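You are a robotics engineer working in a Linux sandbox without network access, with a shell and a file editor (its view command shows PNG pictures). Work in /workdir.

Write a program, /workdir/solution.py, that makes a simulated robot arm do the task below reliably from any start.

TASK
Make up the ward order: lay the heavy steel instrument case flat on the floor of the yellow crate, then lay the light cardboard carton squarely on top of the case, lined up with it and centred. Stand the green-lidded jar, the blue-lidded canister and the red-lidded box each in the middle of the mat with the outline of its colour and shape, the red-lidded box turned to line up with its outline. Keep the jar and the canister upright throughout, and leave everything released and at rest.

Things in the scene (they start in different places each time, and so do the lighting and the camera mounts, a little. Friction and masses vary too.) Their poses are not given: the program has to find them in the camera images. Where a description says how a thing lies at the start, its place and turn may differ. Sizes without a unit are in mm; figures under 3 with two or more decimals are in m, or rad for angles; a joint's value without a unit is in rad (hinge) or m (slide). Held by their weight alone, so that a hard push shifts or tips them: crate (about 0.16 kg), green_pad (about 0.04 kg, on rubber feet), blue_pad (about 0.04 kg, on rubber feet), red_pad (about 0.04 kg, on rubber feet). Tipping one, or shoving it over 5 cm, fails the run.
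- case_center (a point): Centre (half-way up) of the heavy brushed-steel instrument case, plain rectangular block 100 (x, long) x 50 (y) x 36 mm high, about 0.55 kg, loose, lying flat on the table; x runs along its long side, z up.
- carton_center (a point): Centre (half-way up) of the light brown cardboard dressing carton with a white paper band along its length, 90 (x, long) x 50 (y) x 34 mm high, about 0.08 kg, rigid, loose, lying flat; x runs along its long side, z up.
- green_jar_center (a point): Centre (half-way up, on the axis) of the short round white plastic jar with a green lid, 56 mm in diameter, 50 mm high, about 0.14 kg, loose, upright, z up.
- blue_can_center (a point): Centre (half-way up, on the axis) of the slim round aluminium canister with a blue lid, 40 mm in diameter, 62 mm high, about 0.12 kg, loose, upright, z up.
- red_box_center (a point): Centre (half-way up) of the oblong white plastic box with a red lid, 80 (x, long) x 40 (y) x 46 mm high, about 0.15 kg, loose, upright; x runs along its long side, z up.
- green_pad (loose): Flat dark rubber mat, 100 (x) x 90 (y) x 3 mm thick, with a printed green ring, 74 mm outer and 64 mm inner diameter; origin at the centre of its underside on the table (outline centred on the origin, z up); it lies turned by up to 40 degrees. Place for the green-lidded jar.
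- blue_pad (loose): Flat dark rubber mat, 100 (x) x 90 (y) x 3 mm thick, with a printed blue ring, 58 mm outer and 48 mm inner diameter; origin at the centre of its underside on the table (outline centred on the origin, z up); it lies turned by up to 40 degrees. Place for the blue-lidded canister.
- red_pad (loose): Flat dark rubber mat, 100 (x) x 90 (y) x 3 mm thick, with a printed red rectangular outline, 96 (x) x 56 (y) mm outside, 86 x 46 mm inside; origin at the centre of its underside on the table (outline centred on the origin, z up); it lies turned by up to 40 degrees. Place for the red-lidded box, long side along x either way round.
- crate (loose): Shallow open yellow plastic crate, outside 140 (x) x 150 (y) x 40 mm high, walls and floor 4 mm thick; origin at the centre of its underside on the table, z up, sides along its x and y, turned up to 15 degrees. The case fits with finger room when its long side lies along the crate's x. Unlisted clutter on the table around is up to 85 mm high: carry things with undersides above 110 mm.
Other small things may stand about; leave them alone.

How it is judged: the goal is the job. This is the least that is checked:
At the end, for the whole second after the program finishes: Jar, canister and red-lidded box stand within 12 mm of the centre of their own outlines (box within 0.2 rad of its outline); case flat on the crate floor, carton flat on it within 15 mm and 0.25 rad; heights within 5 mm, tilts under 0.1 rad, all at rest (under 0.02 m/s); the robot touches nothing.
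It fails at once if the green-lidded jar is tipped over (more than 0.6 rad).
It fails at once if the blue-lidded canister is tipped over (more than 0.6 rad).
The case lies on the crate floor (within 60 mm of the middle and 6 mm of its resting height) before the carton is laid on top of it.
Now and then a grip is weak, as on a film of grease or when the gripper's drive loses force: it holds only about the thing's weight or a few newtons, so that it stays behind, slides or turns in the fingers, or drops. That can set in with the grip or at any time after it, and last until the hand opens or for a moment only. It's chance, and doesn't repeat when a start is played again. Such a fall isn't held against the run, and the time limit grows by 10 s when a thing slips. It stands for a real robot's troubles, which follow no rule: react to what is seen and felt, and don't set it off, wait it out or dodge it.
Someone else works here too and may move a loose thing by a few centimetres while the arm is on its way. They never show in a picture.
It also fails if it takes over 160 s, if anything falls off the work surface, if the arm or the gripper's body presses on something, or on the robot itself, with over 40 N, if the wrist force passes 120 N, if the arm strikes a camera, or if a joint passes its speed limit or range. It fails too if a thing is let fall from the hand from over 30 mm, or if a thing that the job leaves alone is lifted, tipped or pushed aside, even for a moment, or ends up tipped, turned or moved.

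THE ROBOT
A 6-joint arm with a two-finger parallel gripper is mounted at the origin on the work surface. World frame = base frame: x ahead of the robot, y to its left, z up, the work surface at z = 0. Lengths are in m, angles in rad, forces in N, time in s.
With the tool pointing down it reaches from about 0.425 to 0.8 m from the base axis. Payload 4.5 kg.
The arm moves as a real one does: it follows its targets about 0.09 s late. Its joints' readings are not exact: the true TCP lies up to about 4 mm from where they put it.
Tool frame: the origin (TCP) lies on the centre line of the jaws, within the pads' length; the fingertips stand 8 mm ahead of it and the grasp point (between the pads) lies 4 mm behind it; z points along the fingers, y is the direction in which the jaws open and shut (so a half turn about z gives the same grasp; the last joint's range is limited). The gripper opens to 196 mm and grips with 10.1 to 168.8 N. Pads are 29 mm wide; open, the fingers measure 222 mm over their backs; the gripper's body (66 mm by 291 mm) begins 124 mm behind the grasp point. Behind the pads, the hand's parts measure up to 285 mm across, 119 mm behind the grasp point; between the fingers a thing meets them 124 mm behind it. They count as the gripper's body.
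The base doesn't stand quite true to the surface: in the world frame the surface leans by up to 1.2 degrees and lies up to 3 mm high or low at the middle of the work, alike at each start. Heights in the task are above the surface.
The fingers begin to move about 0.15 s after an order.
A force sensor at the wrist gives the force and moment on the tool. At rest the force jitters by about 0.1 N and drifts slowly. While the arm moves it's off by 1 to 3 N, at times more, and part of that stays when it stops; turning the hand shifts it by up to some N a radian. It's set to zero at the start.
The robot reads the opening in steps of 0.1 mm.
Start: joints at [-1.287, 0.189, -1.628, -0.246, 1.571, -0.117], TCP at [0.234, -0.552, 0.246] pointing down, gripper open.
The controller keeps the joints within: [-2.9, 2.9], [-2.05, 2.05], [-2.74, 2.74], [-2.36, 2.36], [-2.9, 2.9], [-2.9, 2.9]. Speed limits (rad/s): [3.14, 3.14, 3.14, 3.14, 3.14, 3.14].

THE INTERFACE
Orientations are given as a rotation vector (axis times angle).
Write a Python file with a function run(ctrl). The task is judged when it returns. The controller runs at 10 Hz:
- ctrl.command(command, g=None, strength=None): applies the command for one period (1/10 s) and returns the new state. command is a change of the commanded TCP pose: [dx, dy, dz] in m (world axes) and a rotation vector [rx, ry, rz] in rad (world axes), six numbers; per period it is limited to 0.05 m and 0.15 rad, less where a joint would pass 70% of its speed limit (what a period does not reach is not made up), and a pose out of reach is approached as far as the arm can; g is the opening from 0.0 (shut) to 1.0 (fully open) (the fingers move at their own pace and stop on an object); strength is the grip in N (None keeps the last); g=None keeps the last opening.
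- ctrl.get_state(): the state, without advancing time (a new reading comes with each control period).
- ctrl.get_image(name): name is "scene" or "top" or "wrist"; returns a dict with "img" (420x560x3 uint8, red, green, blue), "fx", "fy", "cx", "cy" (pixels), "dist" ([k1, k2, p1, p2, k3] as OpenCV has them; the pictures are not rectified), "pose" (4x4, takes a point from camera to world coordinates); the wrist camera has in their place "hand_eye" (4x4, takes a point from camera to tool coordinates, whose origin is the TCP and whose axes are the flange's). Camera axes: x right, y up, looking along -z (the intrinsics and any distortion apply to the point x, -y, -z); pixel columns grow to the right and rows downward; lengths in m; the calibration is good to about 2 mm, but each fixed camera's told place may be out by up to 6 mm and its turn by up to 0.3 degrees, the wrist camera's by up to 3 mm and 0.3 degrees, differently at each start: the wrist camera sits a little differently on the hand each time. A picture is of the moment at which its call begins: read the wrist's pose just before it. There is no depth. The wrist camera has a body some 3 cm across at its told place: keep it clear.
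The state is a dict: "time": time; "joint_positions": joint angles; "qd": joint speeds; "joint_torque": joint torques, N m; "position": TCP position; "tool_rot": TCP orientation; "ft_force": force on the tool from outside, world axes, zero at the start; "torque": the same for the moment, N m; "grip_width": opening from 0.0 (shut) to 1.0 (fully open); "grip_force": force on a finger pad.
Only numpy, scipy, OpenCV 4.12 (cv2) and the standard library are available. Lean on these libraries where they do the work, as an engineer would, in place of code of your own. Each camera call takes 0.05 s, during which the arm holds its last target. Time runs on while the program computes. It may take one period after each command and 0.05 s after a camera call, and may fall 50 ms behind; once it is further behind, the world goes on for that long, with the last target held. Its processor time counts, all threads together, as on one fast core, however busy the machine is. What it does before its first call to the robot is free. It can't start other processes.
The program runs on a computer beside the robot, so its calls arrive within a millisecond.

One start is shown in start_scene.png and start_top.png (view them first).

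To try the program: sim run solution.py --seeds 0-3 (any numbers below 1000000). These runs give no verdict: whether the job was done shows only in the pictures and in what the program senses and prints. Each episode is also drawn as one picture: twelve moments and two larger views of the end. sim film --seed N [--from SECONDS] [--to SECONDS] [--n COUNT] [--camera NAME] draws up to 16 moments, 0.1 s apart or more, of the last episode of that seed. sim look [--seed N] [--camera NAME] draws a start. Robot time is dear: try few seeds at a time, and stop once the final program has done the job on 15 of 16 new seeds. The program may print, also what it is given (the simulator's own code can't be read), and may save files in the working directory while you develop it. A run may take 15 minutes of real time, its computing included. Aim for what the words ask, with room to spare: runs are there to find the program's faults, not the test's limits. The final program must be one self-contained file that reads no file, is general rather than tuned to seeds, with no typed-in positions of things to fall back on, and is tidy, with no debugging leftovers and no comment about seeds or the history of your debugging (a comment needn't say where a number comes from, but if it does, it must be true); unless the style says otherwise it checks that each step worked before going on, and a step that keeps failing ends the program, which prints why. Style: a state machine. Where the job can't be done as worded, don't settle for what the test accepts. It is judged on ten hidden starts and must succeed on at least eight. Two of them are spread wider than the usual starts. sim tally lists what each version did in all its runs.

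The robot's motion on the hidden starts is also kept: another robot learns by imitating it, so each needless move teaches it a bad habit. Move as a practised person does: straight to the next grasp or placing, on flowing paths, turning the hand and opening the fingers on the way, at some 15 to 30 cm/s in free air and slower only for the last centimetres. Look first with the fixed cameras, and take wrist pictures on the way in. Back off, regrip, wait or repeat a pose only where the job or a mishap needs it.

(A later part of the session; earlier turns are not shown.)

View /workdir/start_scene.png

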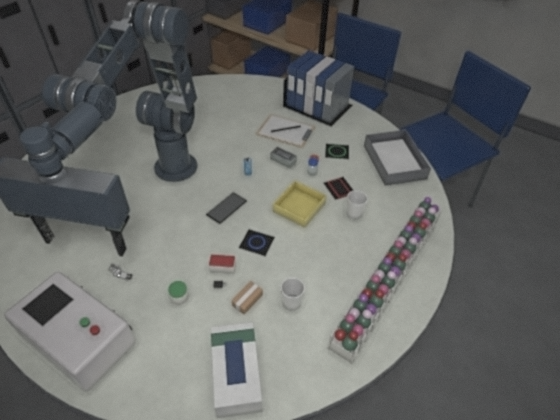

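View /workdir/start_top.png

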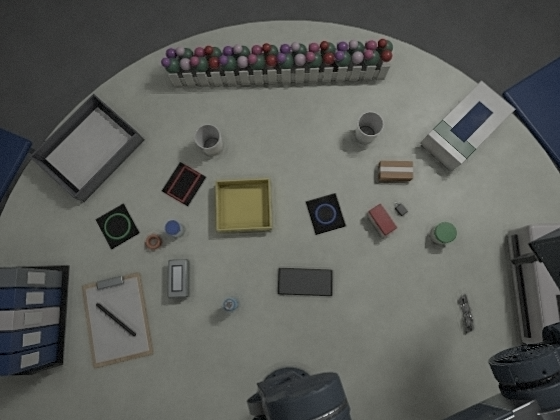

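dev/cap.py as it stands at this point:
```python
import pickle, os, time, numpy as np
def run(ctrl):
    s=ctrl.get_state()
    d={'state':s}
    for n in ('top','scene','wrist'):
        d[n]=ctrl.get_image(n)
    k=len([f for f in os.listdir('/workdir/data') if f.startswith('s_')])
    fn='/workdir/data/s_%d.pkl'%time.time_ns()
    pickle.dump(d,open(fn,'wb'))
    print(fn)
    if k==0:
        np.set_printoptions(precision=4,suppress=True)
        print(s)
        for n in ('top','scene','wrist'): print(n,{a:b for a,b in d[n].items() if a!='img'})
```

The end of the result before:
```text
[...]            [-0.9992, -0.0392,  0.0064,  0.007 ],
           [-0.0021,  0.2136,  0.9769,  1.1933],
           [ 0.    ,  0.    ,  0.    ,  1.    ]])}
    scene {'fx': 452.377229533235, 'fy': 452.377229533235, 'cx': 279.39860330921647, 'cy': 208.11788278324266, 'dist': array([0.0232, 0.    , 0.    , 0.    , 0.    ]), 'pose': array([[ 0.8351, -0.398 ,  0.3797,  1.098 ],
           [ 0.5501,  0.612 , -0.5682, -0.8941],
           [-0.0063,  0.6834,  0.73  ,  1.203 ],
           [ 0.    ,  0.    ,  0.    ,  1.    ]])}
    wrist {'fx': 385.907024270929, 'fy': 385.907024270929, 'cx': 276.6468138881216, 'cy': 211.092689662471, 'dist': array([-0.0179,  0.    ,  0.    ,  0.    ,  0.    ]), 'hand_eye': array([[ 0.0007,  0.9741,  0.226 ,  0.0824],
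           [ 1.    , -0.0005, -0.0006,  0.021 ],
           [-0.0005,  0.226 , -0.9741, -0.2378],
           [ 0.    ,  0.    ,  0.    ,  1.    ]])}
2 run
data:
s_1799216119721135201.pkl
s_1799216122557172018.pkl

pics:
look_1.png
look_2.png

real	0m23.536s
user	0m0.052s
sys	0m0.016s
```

```bash
cd /workdir; time sim run dev/cap.py --seeds 2-23 > dev/cap.log; cat > dev/ren.py <<'E'
import re,os
t=open('dev/cap.log').read()
for s,f in re.findall(r'seed (\d+):.*?(/workdir/data/s_\d+.pkl)',t,re.S): os.rename(f,'data/start%d.pkl'%int(s))
E
python3 dev/ren.py; mv data/s_1799216122557172018.pkl data/start0.pkl;  mv data/s_1799216119721135201.pkl data/start1.pkl; ls data; python3 - <<'E'
import pickle,cv2,numpy as np
D=[pickle.load(open(f'data/start{i}.pkl','rb')) for i in range(24)]
for k in range(2):
  ims=[d['top']['img'][40:380] for d in D[k*12:k*12+12]]
  cv2.imwrite(f'pics/m{k}.png',np.vstack([np.hstack(ims[i*3:i*3+3]) for i in range(4)])[...,::-1])
cv2.imwrite('pics/w.png',np.hstack([D[0]['wrist']['img'],D[1]['wrist']['img']])[...,::-1])
for d in D[:8]: print(d['top']['pose'][:3,3],d['top']['fx'],d['wrist']['hand_eye'][:3,3],d['wrist']['fx'],d['wrist']['dist'][0],d['state']['position'])
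E
```

View /workdir/pics/m0.png

View /workdir/pics/m1.png

View /workdir/pics/w.png

```text
start0.pkl
start1.pkl
start10.pkl
start11.pkl
start12.pkl
start13.pkl
start14.pkl
start15.pkl
start16.pkl
start17.pkl
start18.pkl
start19.pkl
start2.pkl
start20.pkl
start21.pkl
start22.pkl
start23.pkl
start3.pkl
start4.pkl
start5.pkl
start6.pkl
start7.pkl
start8.pkl
start9.pkl
[ 0.27223217 -0.00333724  1.17151344] 431.60552396028424 [ 0.0824242   0.02099849 -0.23779371] 385.907024270929 -0.01793495455573793 [ 0.23406147 -0.55234041  0.24638137]
[0.25405469 0.00704954 1.19334479] 431.60552396028424 [ 0.08242406  0.02099989 -0.23779359] 385.907024270929 -0.01793495455573793 [ 0.23407746 -0.55232648  0.24635163]
[0.26538909 0.02356539 1.20001032] 431.60552396028424 [ 0.08242497  0.02100048 -0.23779299] 385.907024270929 -0.01793495455573793 [ 0.23408904 -0.55231939  0.24635488]
[0.27945699 0.00755847 1.19865578] 431.60552396028424 [ 0.08242408  0.02099899 -0.2377937 ] 385.907024270929 -0.01793495455573793 [ 0.23409159 -0.55231048  0.24634383]
[ 0.25661375 -0.00527111  1.19446464] 431.60552396028424 [ 0.08242387  0.02100034 -0.23779363] 385.907024270929 -0.01793495455573793 [ 0.23408008 -0.55231484  0.24634622]
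[0.26572108 0.01823089 1.18291627] 431.60552396028424 [ 0.082425    0.02099953 -0.2377931 ] 385.907024270929 -0.01793495455573793 [ 0.23409007 -0.55233025  0.24637487]
[ 0.29261816 -0.00770665  1.18514529] 431.60552396028424 [ 0.08242392  0.02099963 -0.2377937 ] 385.907024270929 -0.01793495455573793 [ 0.2340481  -0.55233538  0.24637017]
[ 0.25297813 -0.00191067  1.17616818] 431.60552396028424 [ 0.08242312  0.02100135 -0.23779392] 385.907024270929 -0.01793495455573793 [ 0.23407029 -0.55233852  0.24635524]

real	1m23.796s
user	0m0.037s
sys	0m0.012s
```

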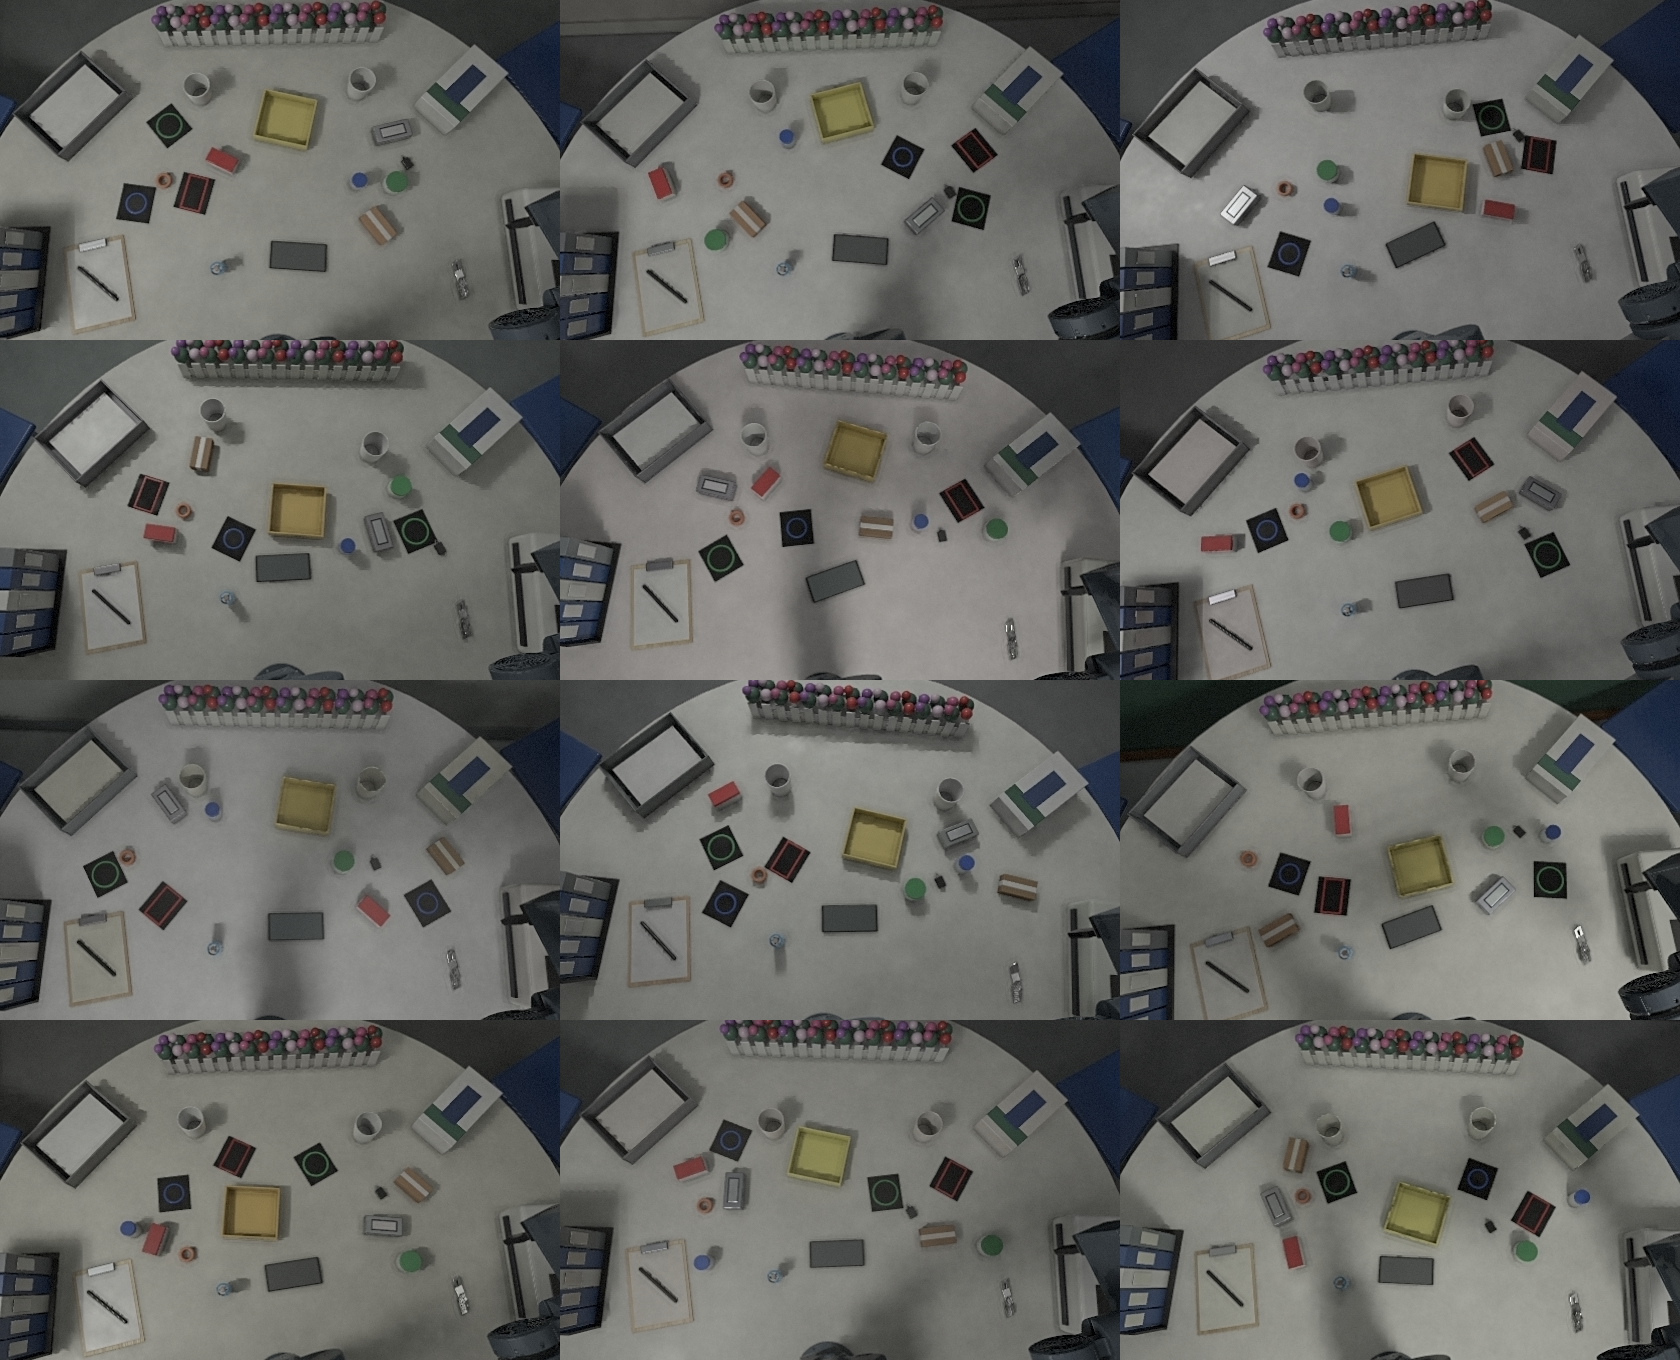

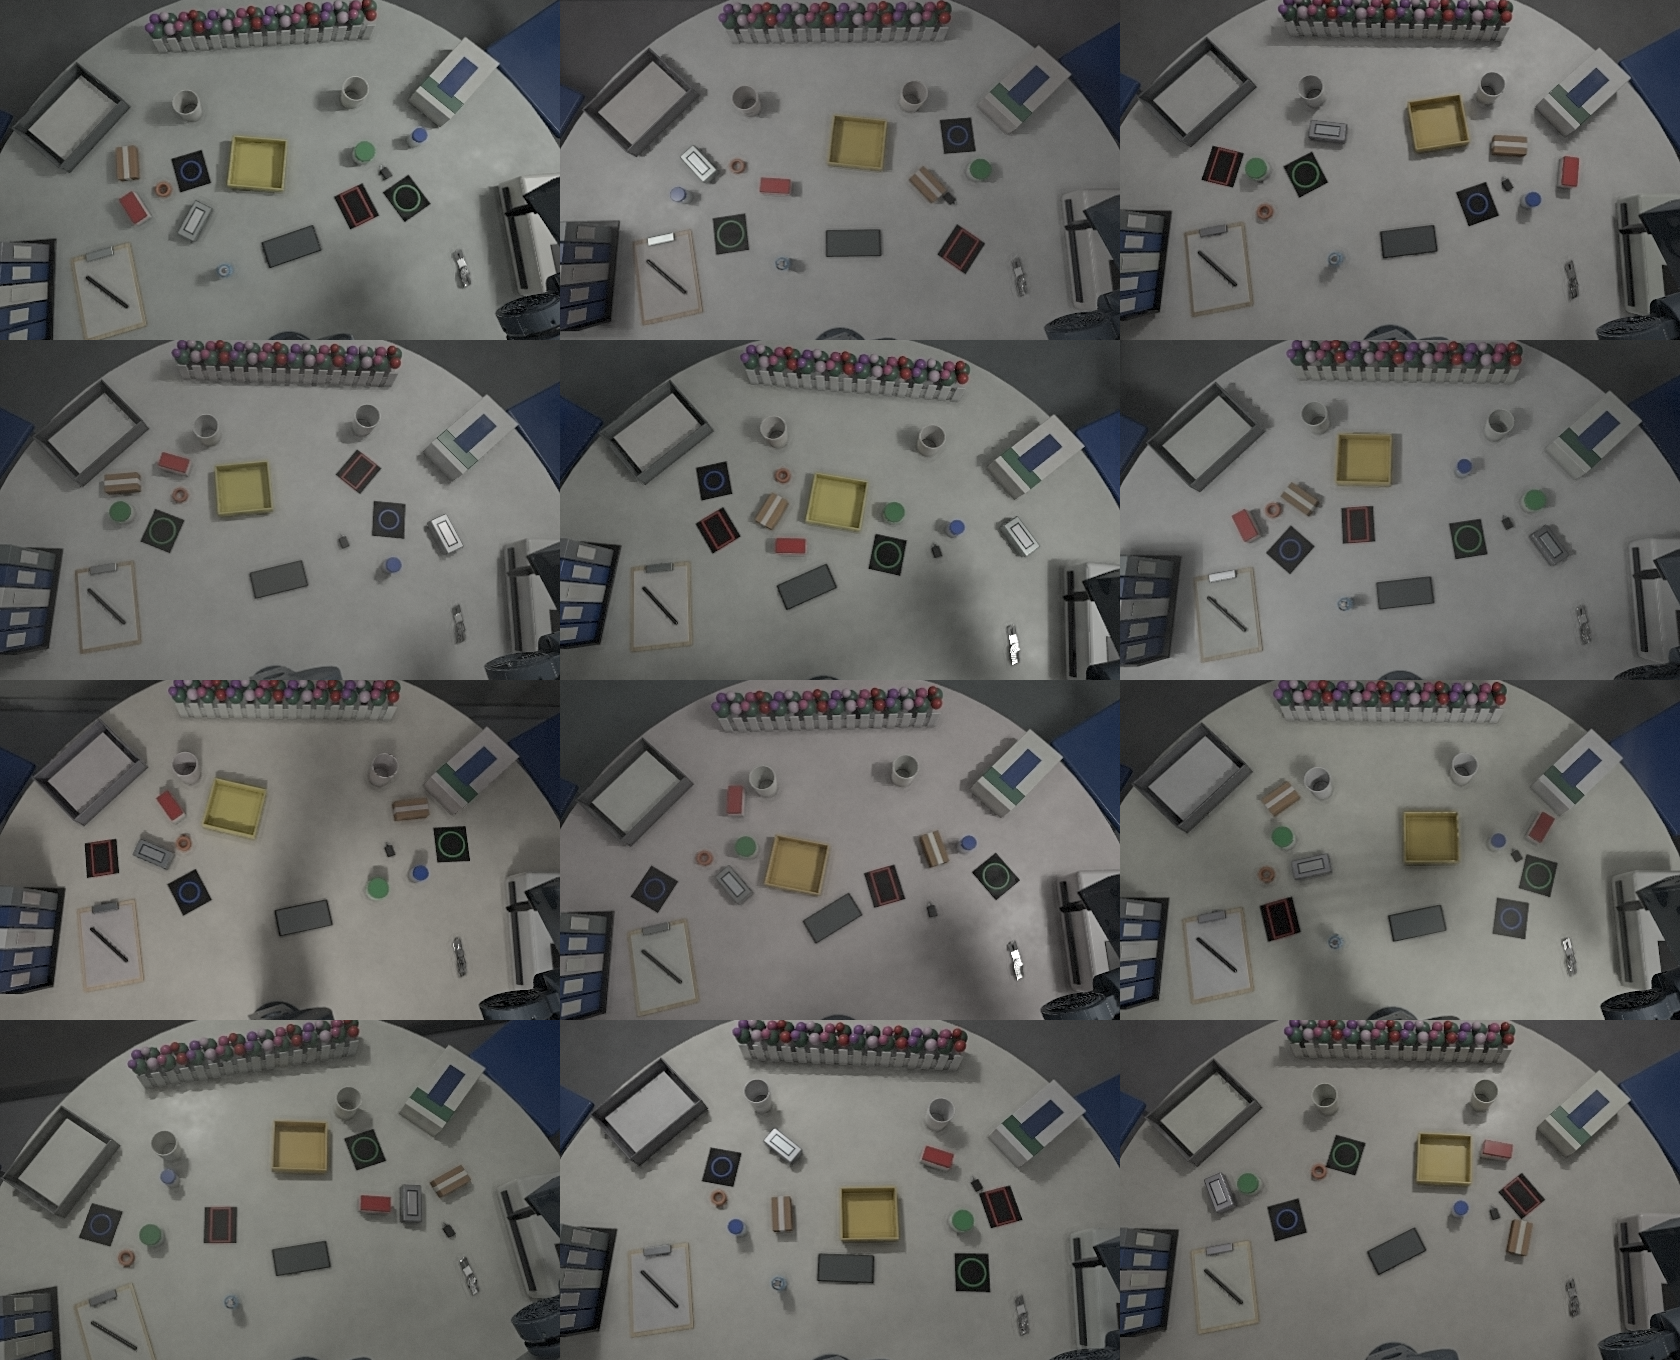

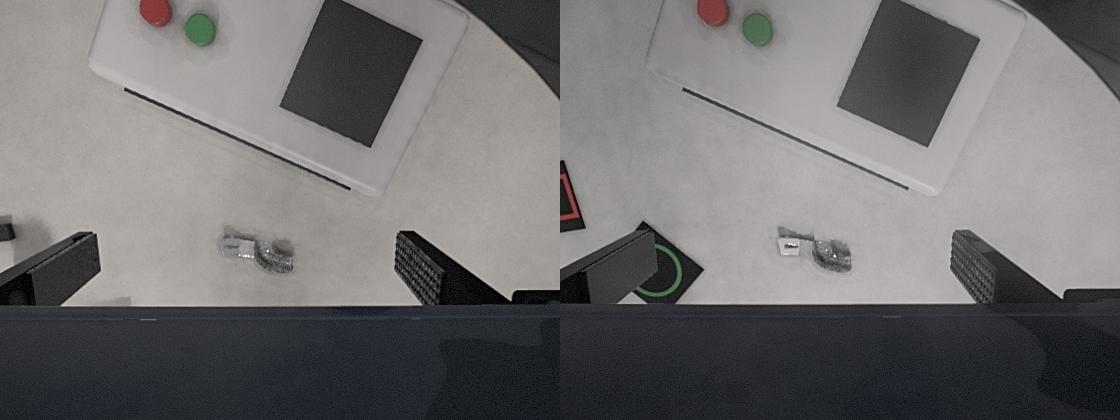

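```bash
cd /workdir; python3 - <<'E'
import pickle,cv2,numpy as np
D=[pickle.load(open(f'data/start{i}.pkl','rb')) for i in range(24)]
def ortho(c,z,res=0.001):
    xs=np.arange(0.9,0.25,-res); ys=np.arange(0.6,-0.6,-res)
    X,Y=np.meshgrid(xs,ys,indexing='ij'); P=np.stack([X,Y,np.full_like(X,z)],-1)
    T=c['pose']; q=(P-T[:3,3])@T[:3,:3]; u=q[...,0]/-q[...,2]; v=q[...,1]/q[...,2]
    f=1+c['dist'][0]*(u*u+v*v)
    return cv2.remap(c['img'],(c['cx']+c['fx']*u*f).astype('f4'),(c['cy']+c['fy']*v*f).astype('f4'),cv2.INTER_CUBIC)
im=np.vstack([ortho(D[3]['top'],0),ortho(D[3]['scene'],0)])
cv2.imwrite('pics/a.png',cv2.convertScaleAbs(im,alpha=1.4)[...,::-1])
im=np.vstack([ortho(D[13]['top'],0),ortho(D[13]['scene'],0)])
cv2.imwrite('pics/b.png',cv2.convertScaleAbs(im,alpha=1.4)[...,::-1])
cv2.imwrite('pics/w.png',cv2.resize(cv2.convertScaleAbs(D[1]['wrist']['img'],alpha=1.5),None,fx=2.5,fy=2.5,interpolation=cv2.INTER_CUBIC)[...,::-1])
E
```

View /workdir/pics/a.png

View /workdir/pics/b.png

View /workdir/pics/w.png

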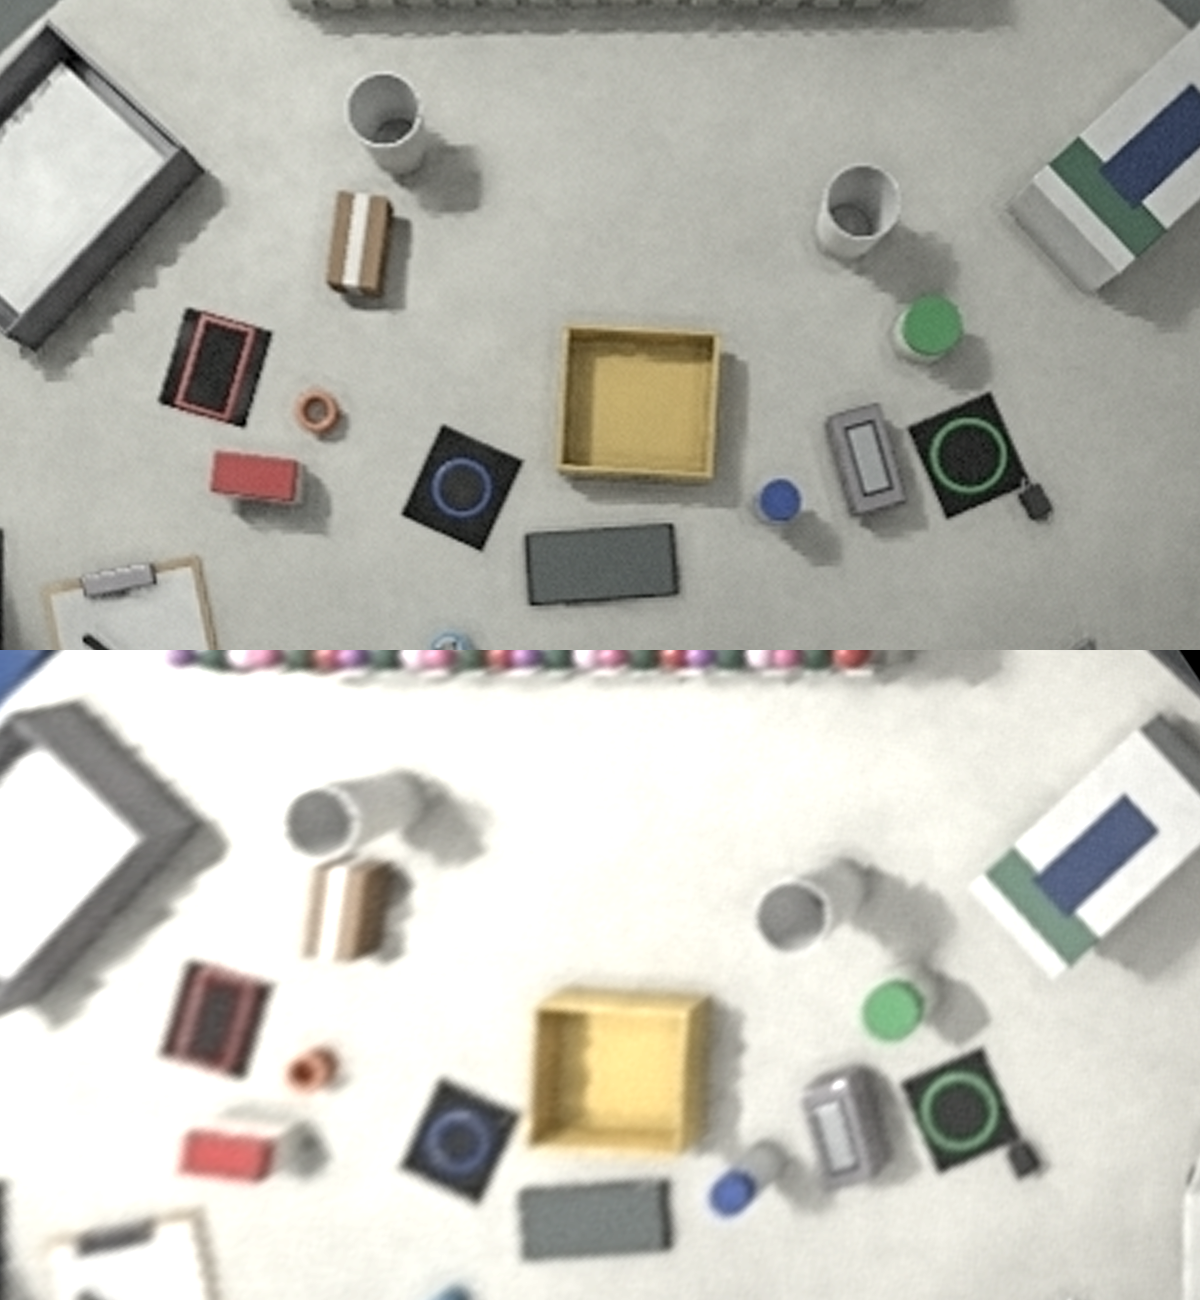

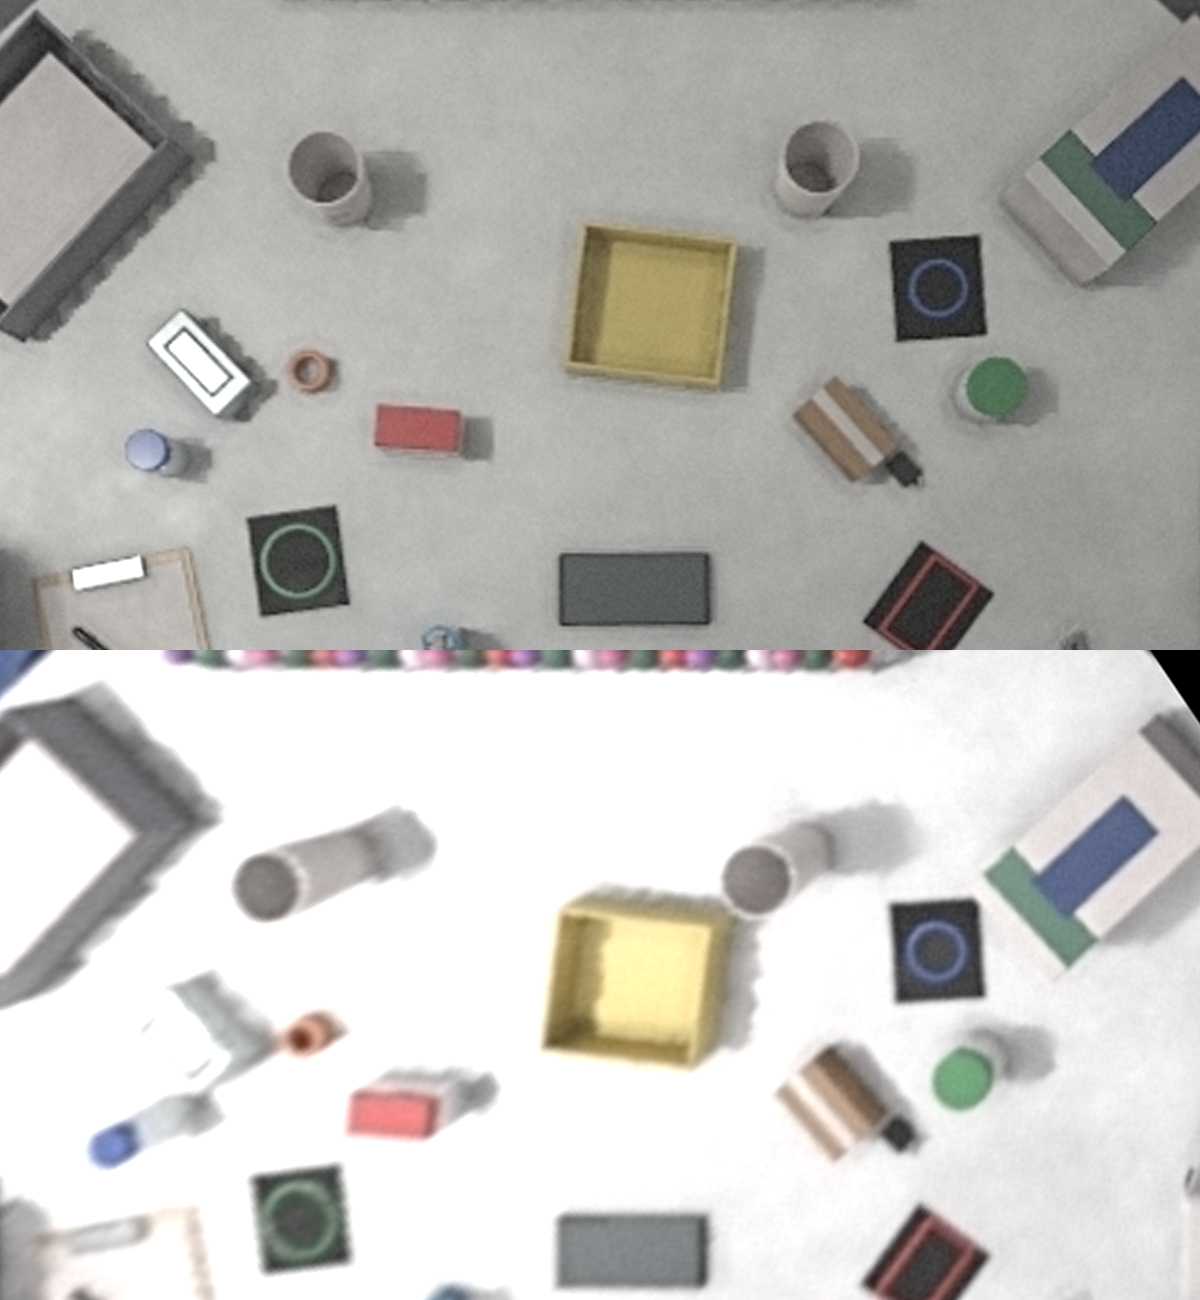

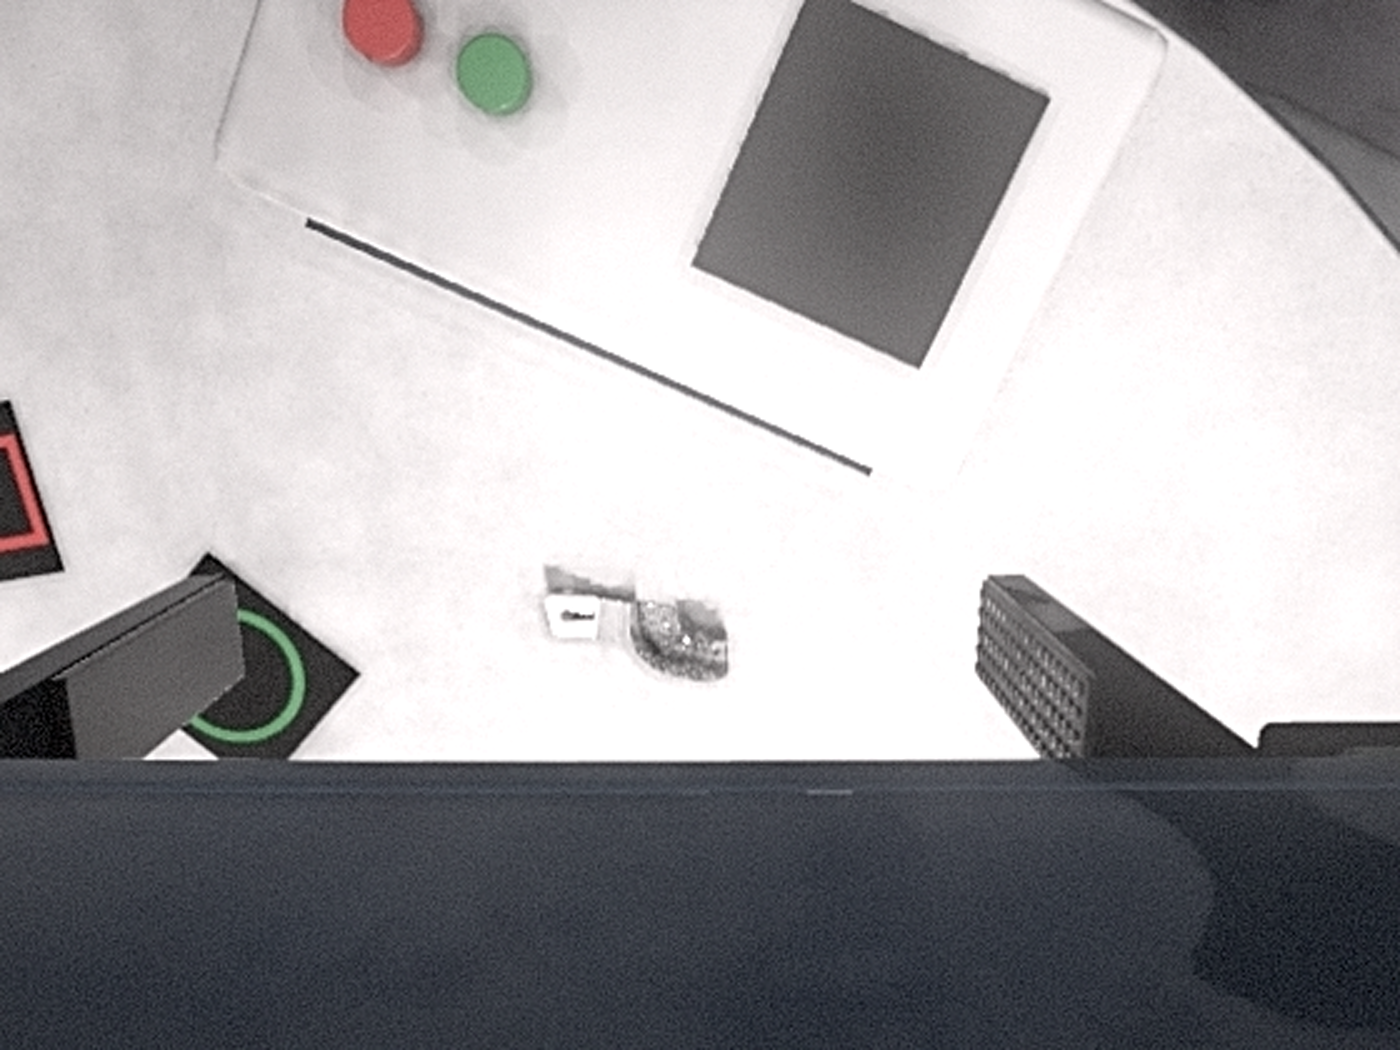

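```bash
cd /workdir; cat > dev/explore.py <<'E'
import pickle, numpy as np
from scipy.spatial.transform import Rotation as R
def run(ctrl):
    log=[];pics=[]
    s=ctrl.get_state(); P=s['position'].copy(); Q=R.from_rotvec(s['tool_rot'])
    def rot(y): return R.from_euler('z',y)*R.from_euler('x',np.pi)
    def step(p,q,g=None,f=None):
        nonlocal P,Q,s
        s=ctrl.command(np.r_[p-P,(q*Q.inv()).as_rotvec()],g,f); P=p.copy();Q=q; log.append((P.copy(),Q.as_rotvec(),g,s))
    def pic(tag): pics.append((tag,ctrl.get_state(),ctrl.get_image('wrist')))
    def go(p,yaw=None,g=None,v=0.2,shots=None):
        p=np.array(p,float); p0=P.copy(); q0=Q
        if yaw is None: yaw=np.arctan2(p[1],p[0])
        w=(rot(yaw)*q0.inv()).as_rotvec()
        n=int(max(np.linalg.norm(p-p0)/v*1.6,np.linalg.norm(w)/0.7,0.5)*10)
        r0,r1=np.hypot(*p0[:2]),np.hypot(*p[:2]);a0,a1=np.arctan2(p0[1],p0[0]),np.arctan2(p[1],p[0])
        for i in range(1,n+1):
            u=i/n;u=u*u*(3-2*u); r=r0+u*(r1-r0);a=a0+u*(a1-a0)
            step(np.array([r*np.cos(a),r*np.sin(a),p0[2]+u*(p[2]-p0[2])]),R.from_rotvec(w*u)*q0,g)
            if shots and i in(n//2,3*n//4): pic(shots+'_mv')
        for i in range(3): step(P,Q)
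    def touch(x,y):
        go([x,y,0.14],g=0.0); go([x,y,0.027]); f0=s['ft_force'][2]
        while s['ft_force'][2]-f0<4 and P[2]>-0.01: step(P-[0,0,0.0007],Q)
        print('touch',s['position'].round(4),P.round(4),round(s['ft_force'][2]-f0,1)); pic('touch'); go([x,y,0.14])
    pic('start')
    for tag,x,y in [('green_pad',.445,-.368),('jar',.56,-.32),('case',.435,-.26),('can',.395,-.17),('crate',.49,-.04),('blue_pad',.413,.138),('carton',.655,.24),('red_pad',.533,.384),('box',.42,.335)]:
        go([x,y,0.14],g=0.37,shots=tag); pic(tag)
    for x,y in [(.39,.46),(.53,.14),(.74,.0),(.58,-.16),(.52,-.46)]: touch(x,y)
    go([.5,-.3,.14],g=1.0); go([.36,-.18,.14]); print(s['position'],P,s['joint_positions'])
    pickle.dump((log,pics),open('/workdir/data/explore.pkl','wb'))
E
time sim run dev/explore.py --seeds 3
```

```text
seed 3: ran (57.75 s)
  peaks (forces smoothed over 0.04 s; joint_speed as a share of its limit): {'wrist_N': 39.38, 'joint_speed': 0.22}; upsets: ['green_jar was moved 25 mm at 1.4 s']
  printed:
    touch [0.3901 0.4599 0.0088] [0.39   0.46   0.0081] 4.4
    touch [0.5301 0.1399 0.0092] [0.53   0.14   0.0081] 27.1
    touch [ 7.4e-01 -2.0e-04  8.1e-03] [0.74   0.     0.0074] 4.6
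    touch [ 0.5801 -0.1602  0.0105] [ 0.58   -0.16    0.0095] 19.5
    touch [ 0.52   -0.4602  0.0131] [ 0.52   -0.46    0.0123] 7.1
    [ 0.36011269 -0.18023174  0.14028979] [ 0.36 -0.18  0.14] [-0.63870105 -0.21977555 -2.40759724 -0.61800284  1.57053622 -0.17511655]
seed 3 drawn, picture: /workdir/pics/film_25_3.png
1 run

real	1m35.013s
user	0m0.078s
sys	0m0.033s
```

```bash
cd /workdir; python3 - <<'E'
import pickle,cv2,numpy as np
np.set_printoptions(precision=4,suppress=True,linewidth=170)
log,pics=pickle.load(open('data/explore.pkl','rb'))
ims=[p[2]['img'][:320] for p in pics if not p[0].endswith('mv') and p[0] not in('start',)][:10]+[p[2]['img'][:320] for p in pics if p[0] in('carton_mv',)]
cv2.imwrite('pics/a.png',np.vstack([np.hstack(ims[i*3:i*3+3]) for i in range(4)])[...,::-1])
for P,Q,g,s in log[:32]: print(round(s['time'],2),P,s['position']-P,round(s['grip_width'],3),s['ft_force'],s['grip_force'])
for i,(P,Q,g,s) in enumerate(log):
    if P[2]<0.0115: print(round(s['time'],2),P,s['position']-P,round(s['grip_width'],3),s['ft_force'],s['grip_force'])
E
```

View /workdir/pics/a.png

View /workdir/pics/film_25_3.png

```text
0.15 [ 0.2355 -0.5516  0.2458] [-0.0012 -0.0006  0.0006] 1.0 [-0.564  -0.0434 -0.1481] 0.0
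0.25 [ 0.2395 -0.5494  0.2441] [-0.0031 -0.0021  0.002 ] 0.976 [-1.168  -0.0688  0.0764] 0.0
0.35 [ 0.2459 -0.546   0.2414] [-0.0048 -0.003   0.0027] 0.878 [-0.5767 -0.6344 -0.727 ] 0.0
0.45 [ 0.2544 -0.5413  0.2378] [-0.0062 -0.0038  0.0034] 0.767 [-0.8051 -0.6812 -0.5081] 0.0
0.55 [ 0.2645 -0.5354  0.2335] [-0.0074 -0.0046  0.0042] 0.654 [-0.1896 -0.0347  0.649 ] 0.0
0.65 [ 0.2761 -0.5283  0.2284] [-0.0084 -0.0054  0.0047] 0.541 [-0.0814 -0.333   0.1712] 0.0
0.75 [ 0.2888 -0.5201  0.2228] [-0.0092 -0.0062  0.0048] 0.428 [-0.2594 -0.2745 -0.1123] 0.0
0.85 [ 0.3024 -0.5109  0.2167] [-0.0098 -0.0069  0.0049] 0.377 [-0.2663  1.3553 -0.9985] 0.0
0.95 [ 0.3164 -0.5007  0.2102] [-0.0102 -0.0076  0.005 ] 0.371 [-0.0167 -0.2011 -0.5844] 0.0
1.05 [ 0.3306 -0.4897  0.2035] [-0.0103 -0.0082  0.0051] 0.37 [-0.2821  0.0997 -1.7085] 0.0
1.15 [ 0.3447 -0.4781  0.1966] [-0.0103 -0.0087  0.0052] 0.37 [-0.4697 -0.0453 -0.6818] 0.0
1.3 [ 0.3586 -0.4659  0.1897] [-0.0093 -0.0085  0.005 ] 0.37 [-1.8283 -2.1565  0.6138] 0.0
1.4 [ 0.3719 -0.4535  0.1828] [-0.0098 -0.0096  0.0054] 0.37 [ 0.0356 -0.8615 -0.4537] 0.0
1.5 [ 0.3846 -0.4409  0.1761] [-0.0093 -0.0095  0.0051] 0.37 [-0.852  -0.2395 -1.4188] 0.0
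1.6 [ 0.3963 -0.4286  0.1696] [-0.0087 -0.0093  0.0049] 0.37 [-0.5705 -1.0617  0.9883] 0.0
1.7 [ 0.407  -0.4166  0.1636] [-0.0079 -0.009   0.0046] 0.37 [ 0.3551 -0.0484  0.7363] 0.0
1.8 [ 0.4166 -0.4053  0.1579] [-0.007  -0.0085  0.0043] 0.37 [ 0.244  -0.7128 -0.6661] 0.0
1.95 [ 0.4249 -0.3951  0.1529] [-0.0055 -0.0071  0.0036] 0.37 [-0.623  -2.9653  0.4926] 0.0
2.05 [ 0.4319 -0.386   0.1485] [-0.0051 -0.007   0.0036] 0.37 [-1.0166 -0.0951 -0.6908] 0.0
2.15 [ 0.4375 -0.3785  0.145 ] [-0.0042 -0.0057  0.0027] 0.37 [-0.6131  0.034  -0.1287] 0.0
2.25 [ 0.4416 -0.3728  0.1423] [-0.003  -0.0043  0.0021] 0.37 [ 0.2132  0.475  -0.3294] 0.0
2.35 [ 0.4441 -0.3693  0.1406] [-0.0019 -0.0027  0.0014] 0.37 [ 0.211   0.6178 -0.6943] 0.0
2.45 [ 0.445 -0.368  0.14 ] [-0.0007 -0.0011  0.0006] 0.37 [-0.0055 -0.1537 -0.8459] 0.0
2.55 [ 0.445 -0.368  0.14 ] [ 0.     -0.0002  0.0002] 0.37 [-0.1384 -0.1907 -0.6286] 0.0
2.65 [ 0.445 -0.368  0.14 ] [ 0.0001 -0.0001  0.0002] 0.37 [-0.1753 -0.2903 -0.6392] 0.0
2.75 [ 0.445 -0.368  0.14 ] [ 0.0001 -0.0001  0.0002] 0.37 [-0.4532 -0.2896 -0.7346] 0.0
2.9 [ 0.449  -0.3668  0.14  ] [-0.003  -0.0009 -0.0002] 0.37 [-1.2742 -0.3706 -1.3523] 0.0
3.0 [ 0.4596 -0.3636  0.14  ] [-0.0078 -0.0026 -0.0001] 0.37 [-1.7194 -0.7892 -0.9237] 0.0
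3.1 [ 0.4749 -0.3584  0.14  ] [-0.0113 -0.0041  0.    ] 0.37 [-2.6283 -0.9868 -0.8517] 0.0
3.2 [ 0.4931 -0.3515  0.14  ] [-0.0134 -0.0054  0.0001] 0.37 [-0.8774 -0.8254 -0.6051] 0.0
3.35 [ 0.5123 -0.3436  0.14  ] [-0.0132 -0.0057 -0.    ] 0.37 [-2.915  -1.8414 -1.3315] 0.0
3.45 [ 0.5304 -0.3353  0.14  ] [-0.0136 -0.0066  0.0001] 0.37 [-1.2418 -0.1385 -0.6145] 0.0
21.1 [0.39   0.46   0.0109] [ 0.     -0.0001  0.0007] 0.002 [-0.6866 -0.2858 -0.2382] 0.0
21.2 [0.39   0.46   0.0102] [ 0.     -0.0001  0.0007] 0.002 [-0.2729 -0.1936 -0.2998] 0.0
21.3 [0.39   0.46   0.0095] [ 0.     -0.0001  0.0007] 0.002 [-0.653  -0.4548 -0.1417] 0.0
21.4 [0.39   0.46   0.0088] [ 0.0001 -0.0001  0.0007] 0.002 [-0.5302 -0.5018  0.0194] 0.0
21.5 [0.39   0.46   0.0081] [ 0.0001 -0.0001  0.0007] 0.002 [-1.5901 -1.5405  3.9235] 2.7210018683763337
29.35 [0.53   0.14   0.0109] [ 0.0001 -0.0001  0.0007] 0.002 [-0.4734 -0.2488 -0.3395] 0.0
29.45 [0.53   0.14   0.0102] [ 0.     -0.0002  0.0006] 0.002 [-0.2146  0.0744 -0.0735] 0.0
29.55 [0.53   0.14   0.0095] [ 0.0001 -0.0001  0.0007] 0.002 [-0.3118 -0.1855 -0.3604] 0.0
29.65 [0.53   0.14   0.0088] [ 0.     -0.0001  0.0007] 0.002 [-0.1583 -0.0604 -0.5499] 0.0
29.75 [0.53   0.14   0.0081] [ 0.0001 -0.0001  0.0011] 0.002 [-18.2189  -2.7265  26.8436] 13.370684112132949
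36.9 [0.74   0.     0.0109] [ 0.     -0.0002  0.0007] 0.002 [-0.6467 -0.354  -0.2372] 0.0
37.0 [0.74   0.     0.0102] [ 0.     -0.0002  0.0007] 0.002 [-0.5668 -0.3665 -0.3467] 0.0
37.1 [0.74   0.     0.0095] [ 0.     -0.0002  0.0007] 0.002 [ 0.0434 -0.1333 -0.1628] 0.0
37.2 [0.74   0.     0.0088] [ 0.     -0.0002  0.0007] 0.002 [ 0.0955  0.2347 -0.3918] 0.0
37.3 [0.74   0.     0.0081] [ 0.     -0.0002  0.0006] 0.002 [-0.0373  0.1615  0.0952] 0.0
37.4 [0.74   0.     0.0074] [ 0.     -0.0002  0.0007] 0.002 [-1.7407  0.1328  4.0983] 2.5921908932650695
37.55 [0.74   0.     0.0111] [-0.0001 -0.0002 -0.0029] 0.002 [ 0.8521 -0.3779 -0.2307] 0.019858123605445144
44.35 [ 0.58   -0.16    0.0109] [ 0.     -0.0002  0.0007] 0.002 [-0.1508  0.3498 -0.3601] 0.0
44.45 [ 0.58   -0.16    0.0102] [ 0.     -0.0001  0.0007] 0.002 [-0.6576 -0.1698 -0.1821] 0.0
44.55 [ 0.58   -0.16    0.0095] [ 0.0001 -0.0002  0.001 ] 0.002 [-14.174    5.2765  19.4261] 9.825883918466893
```

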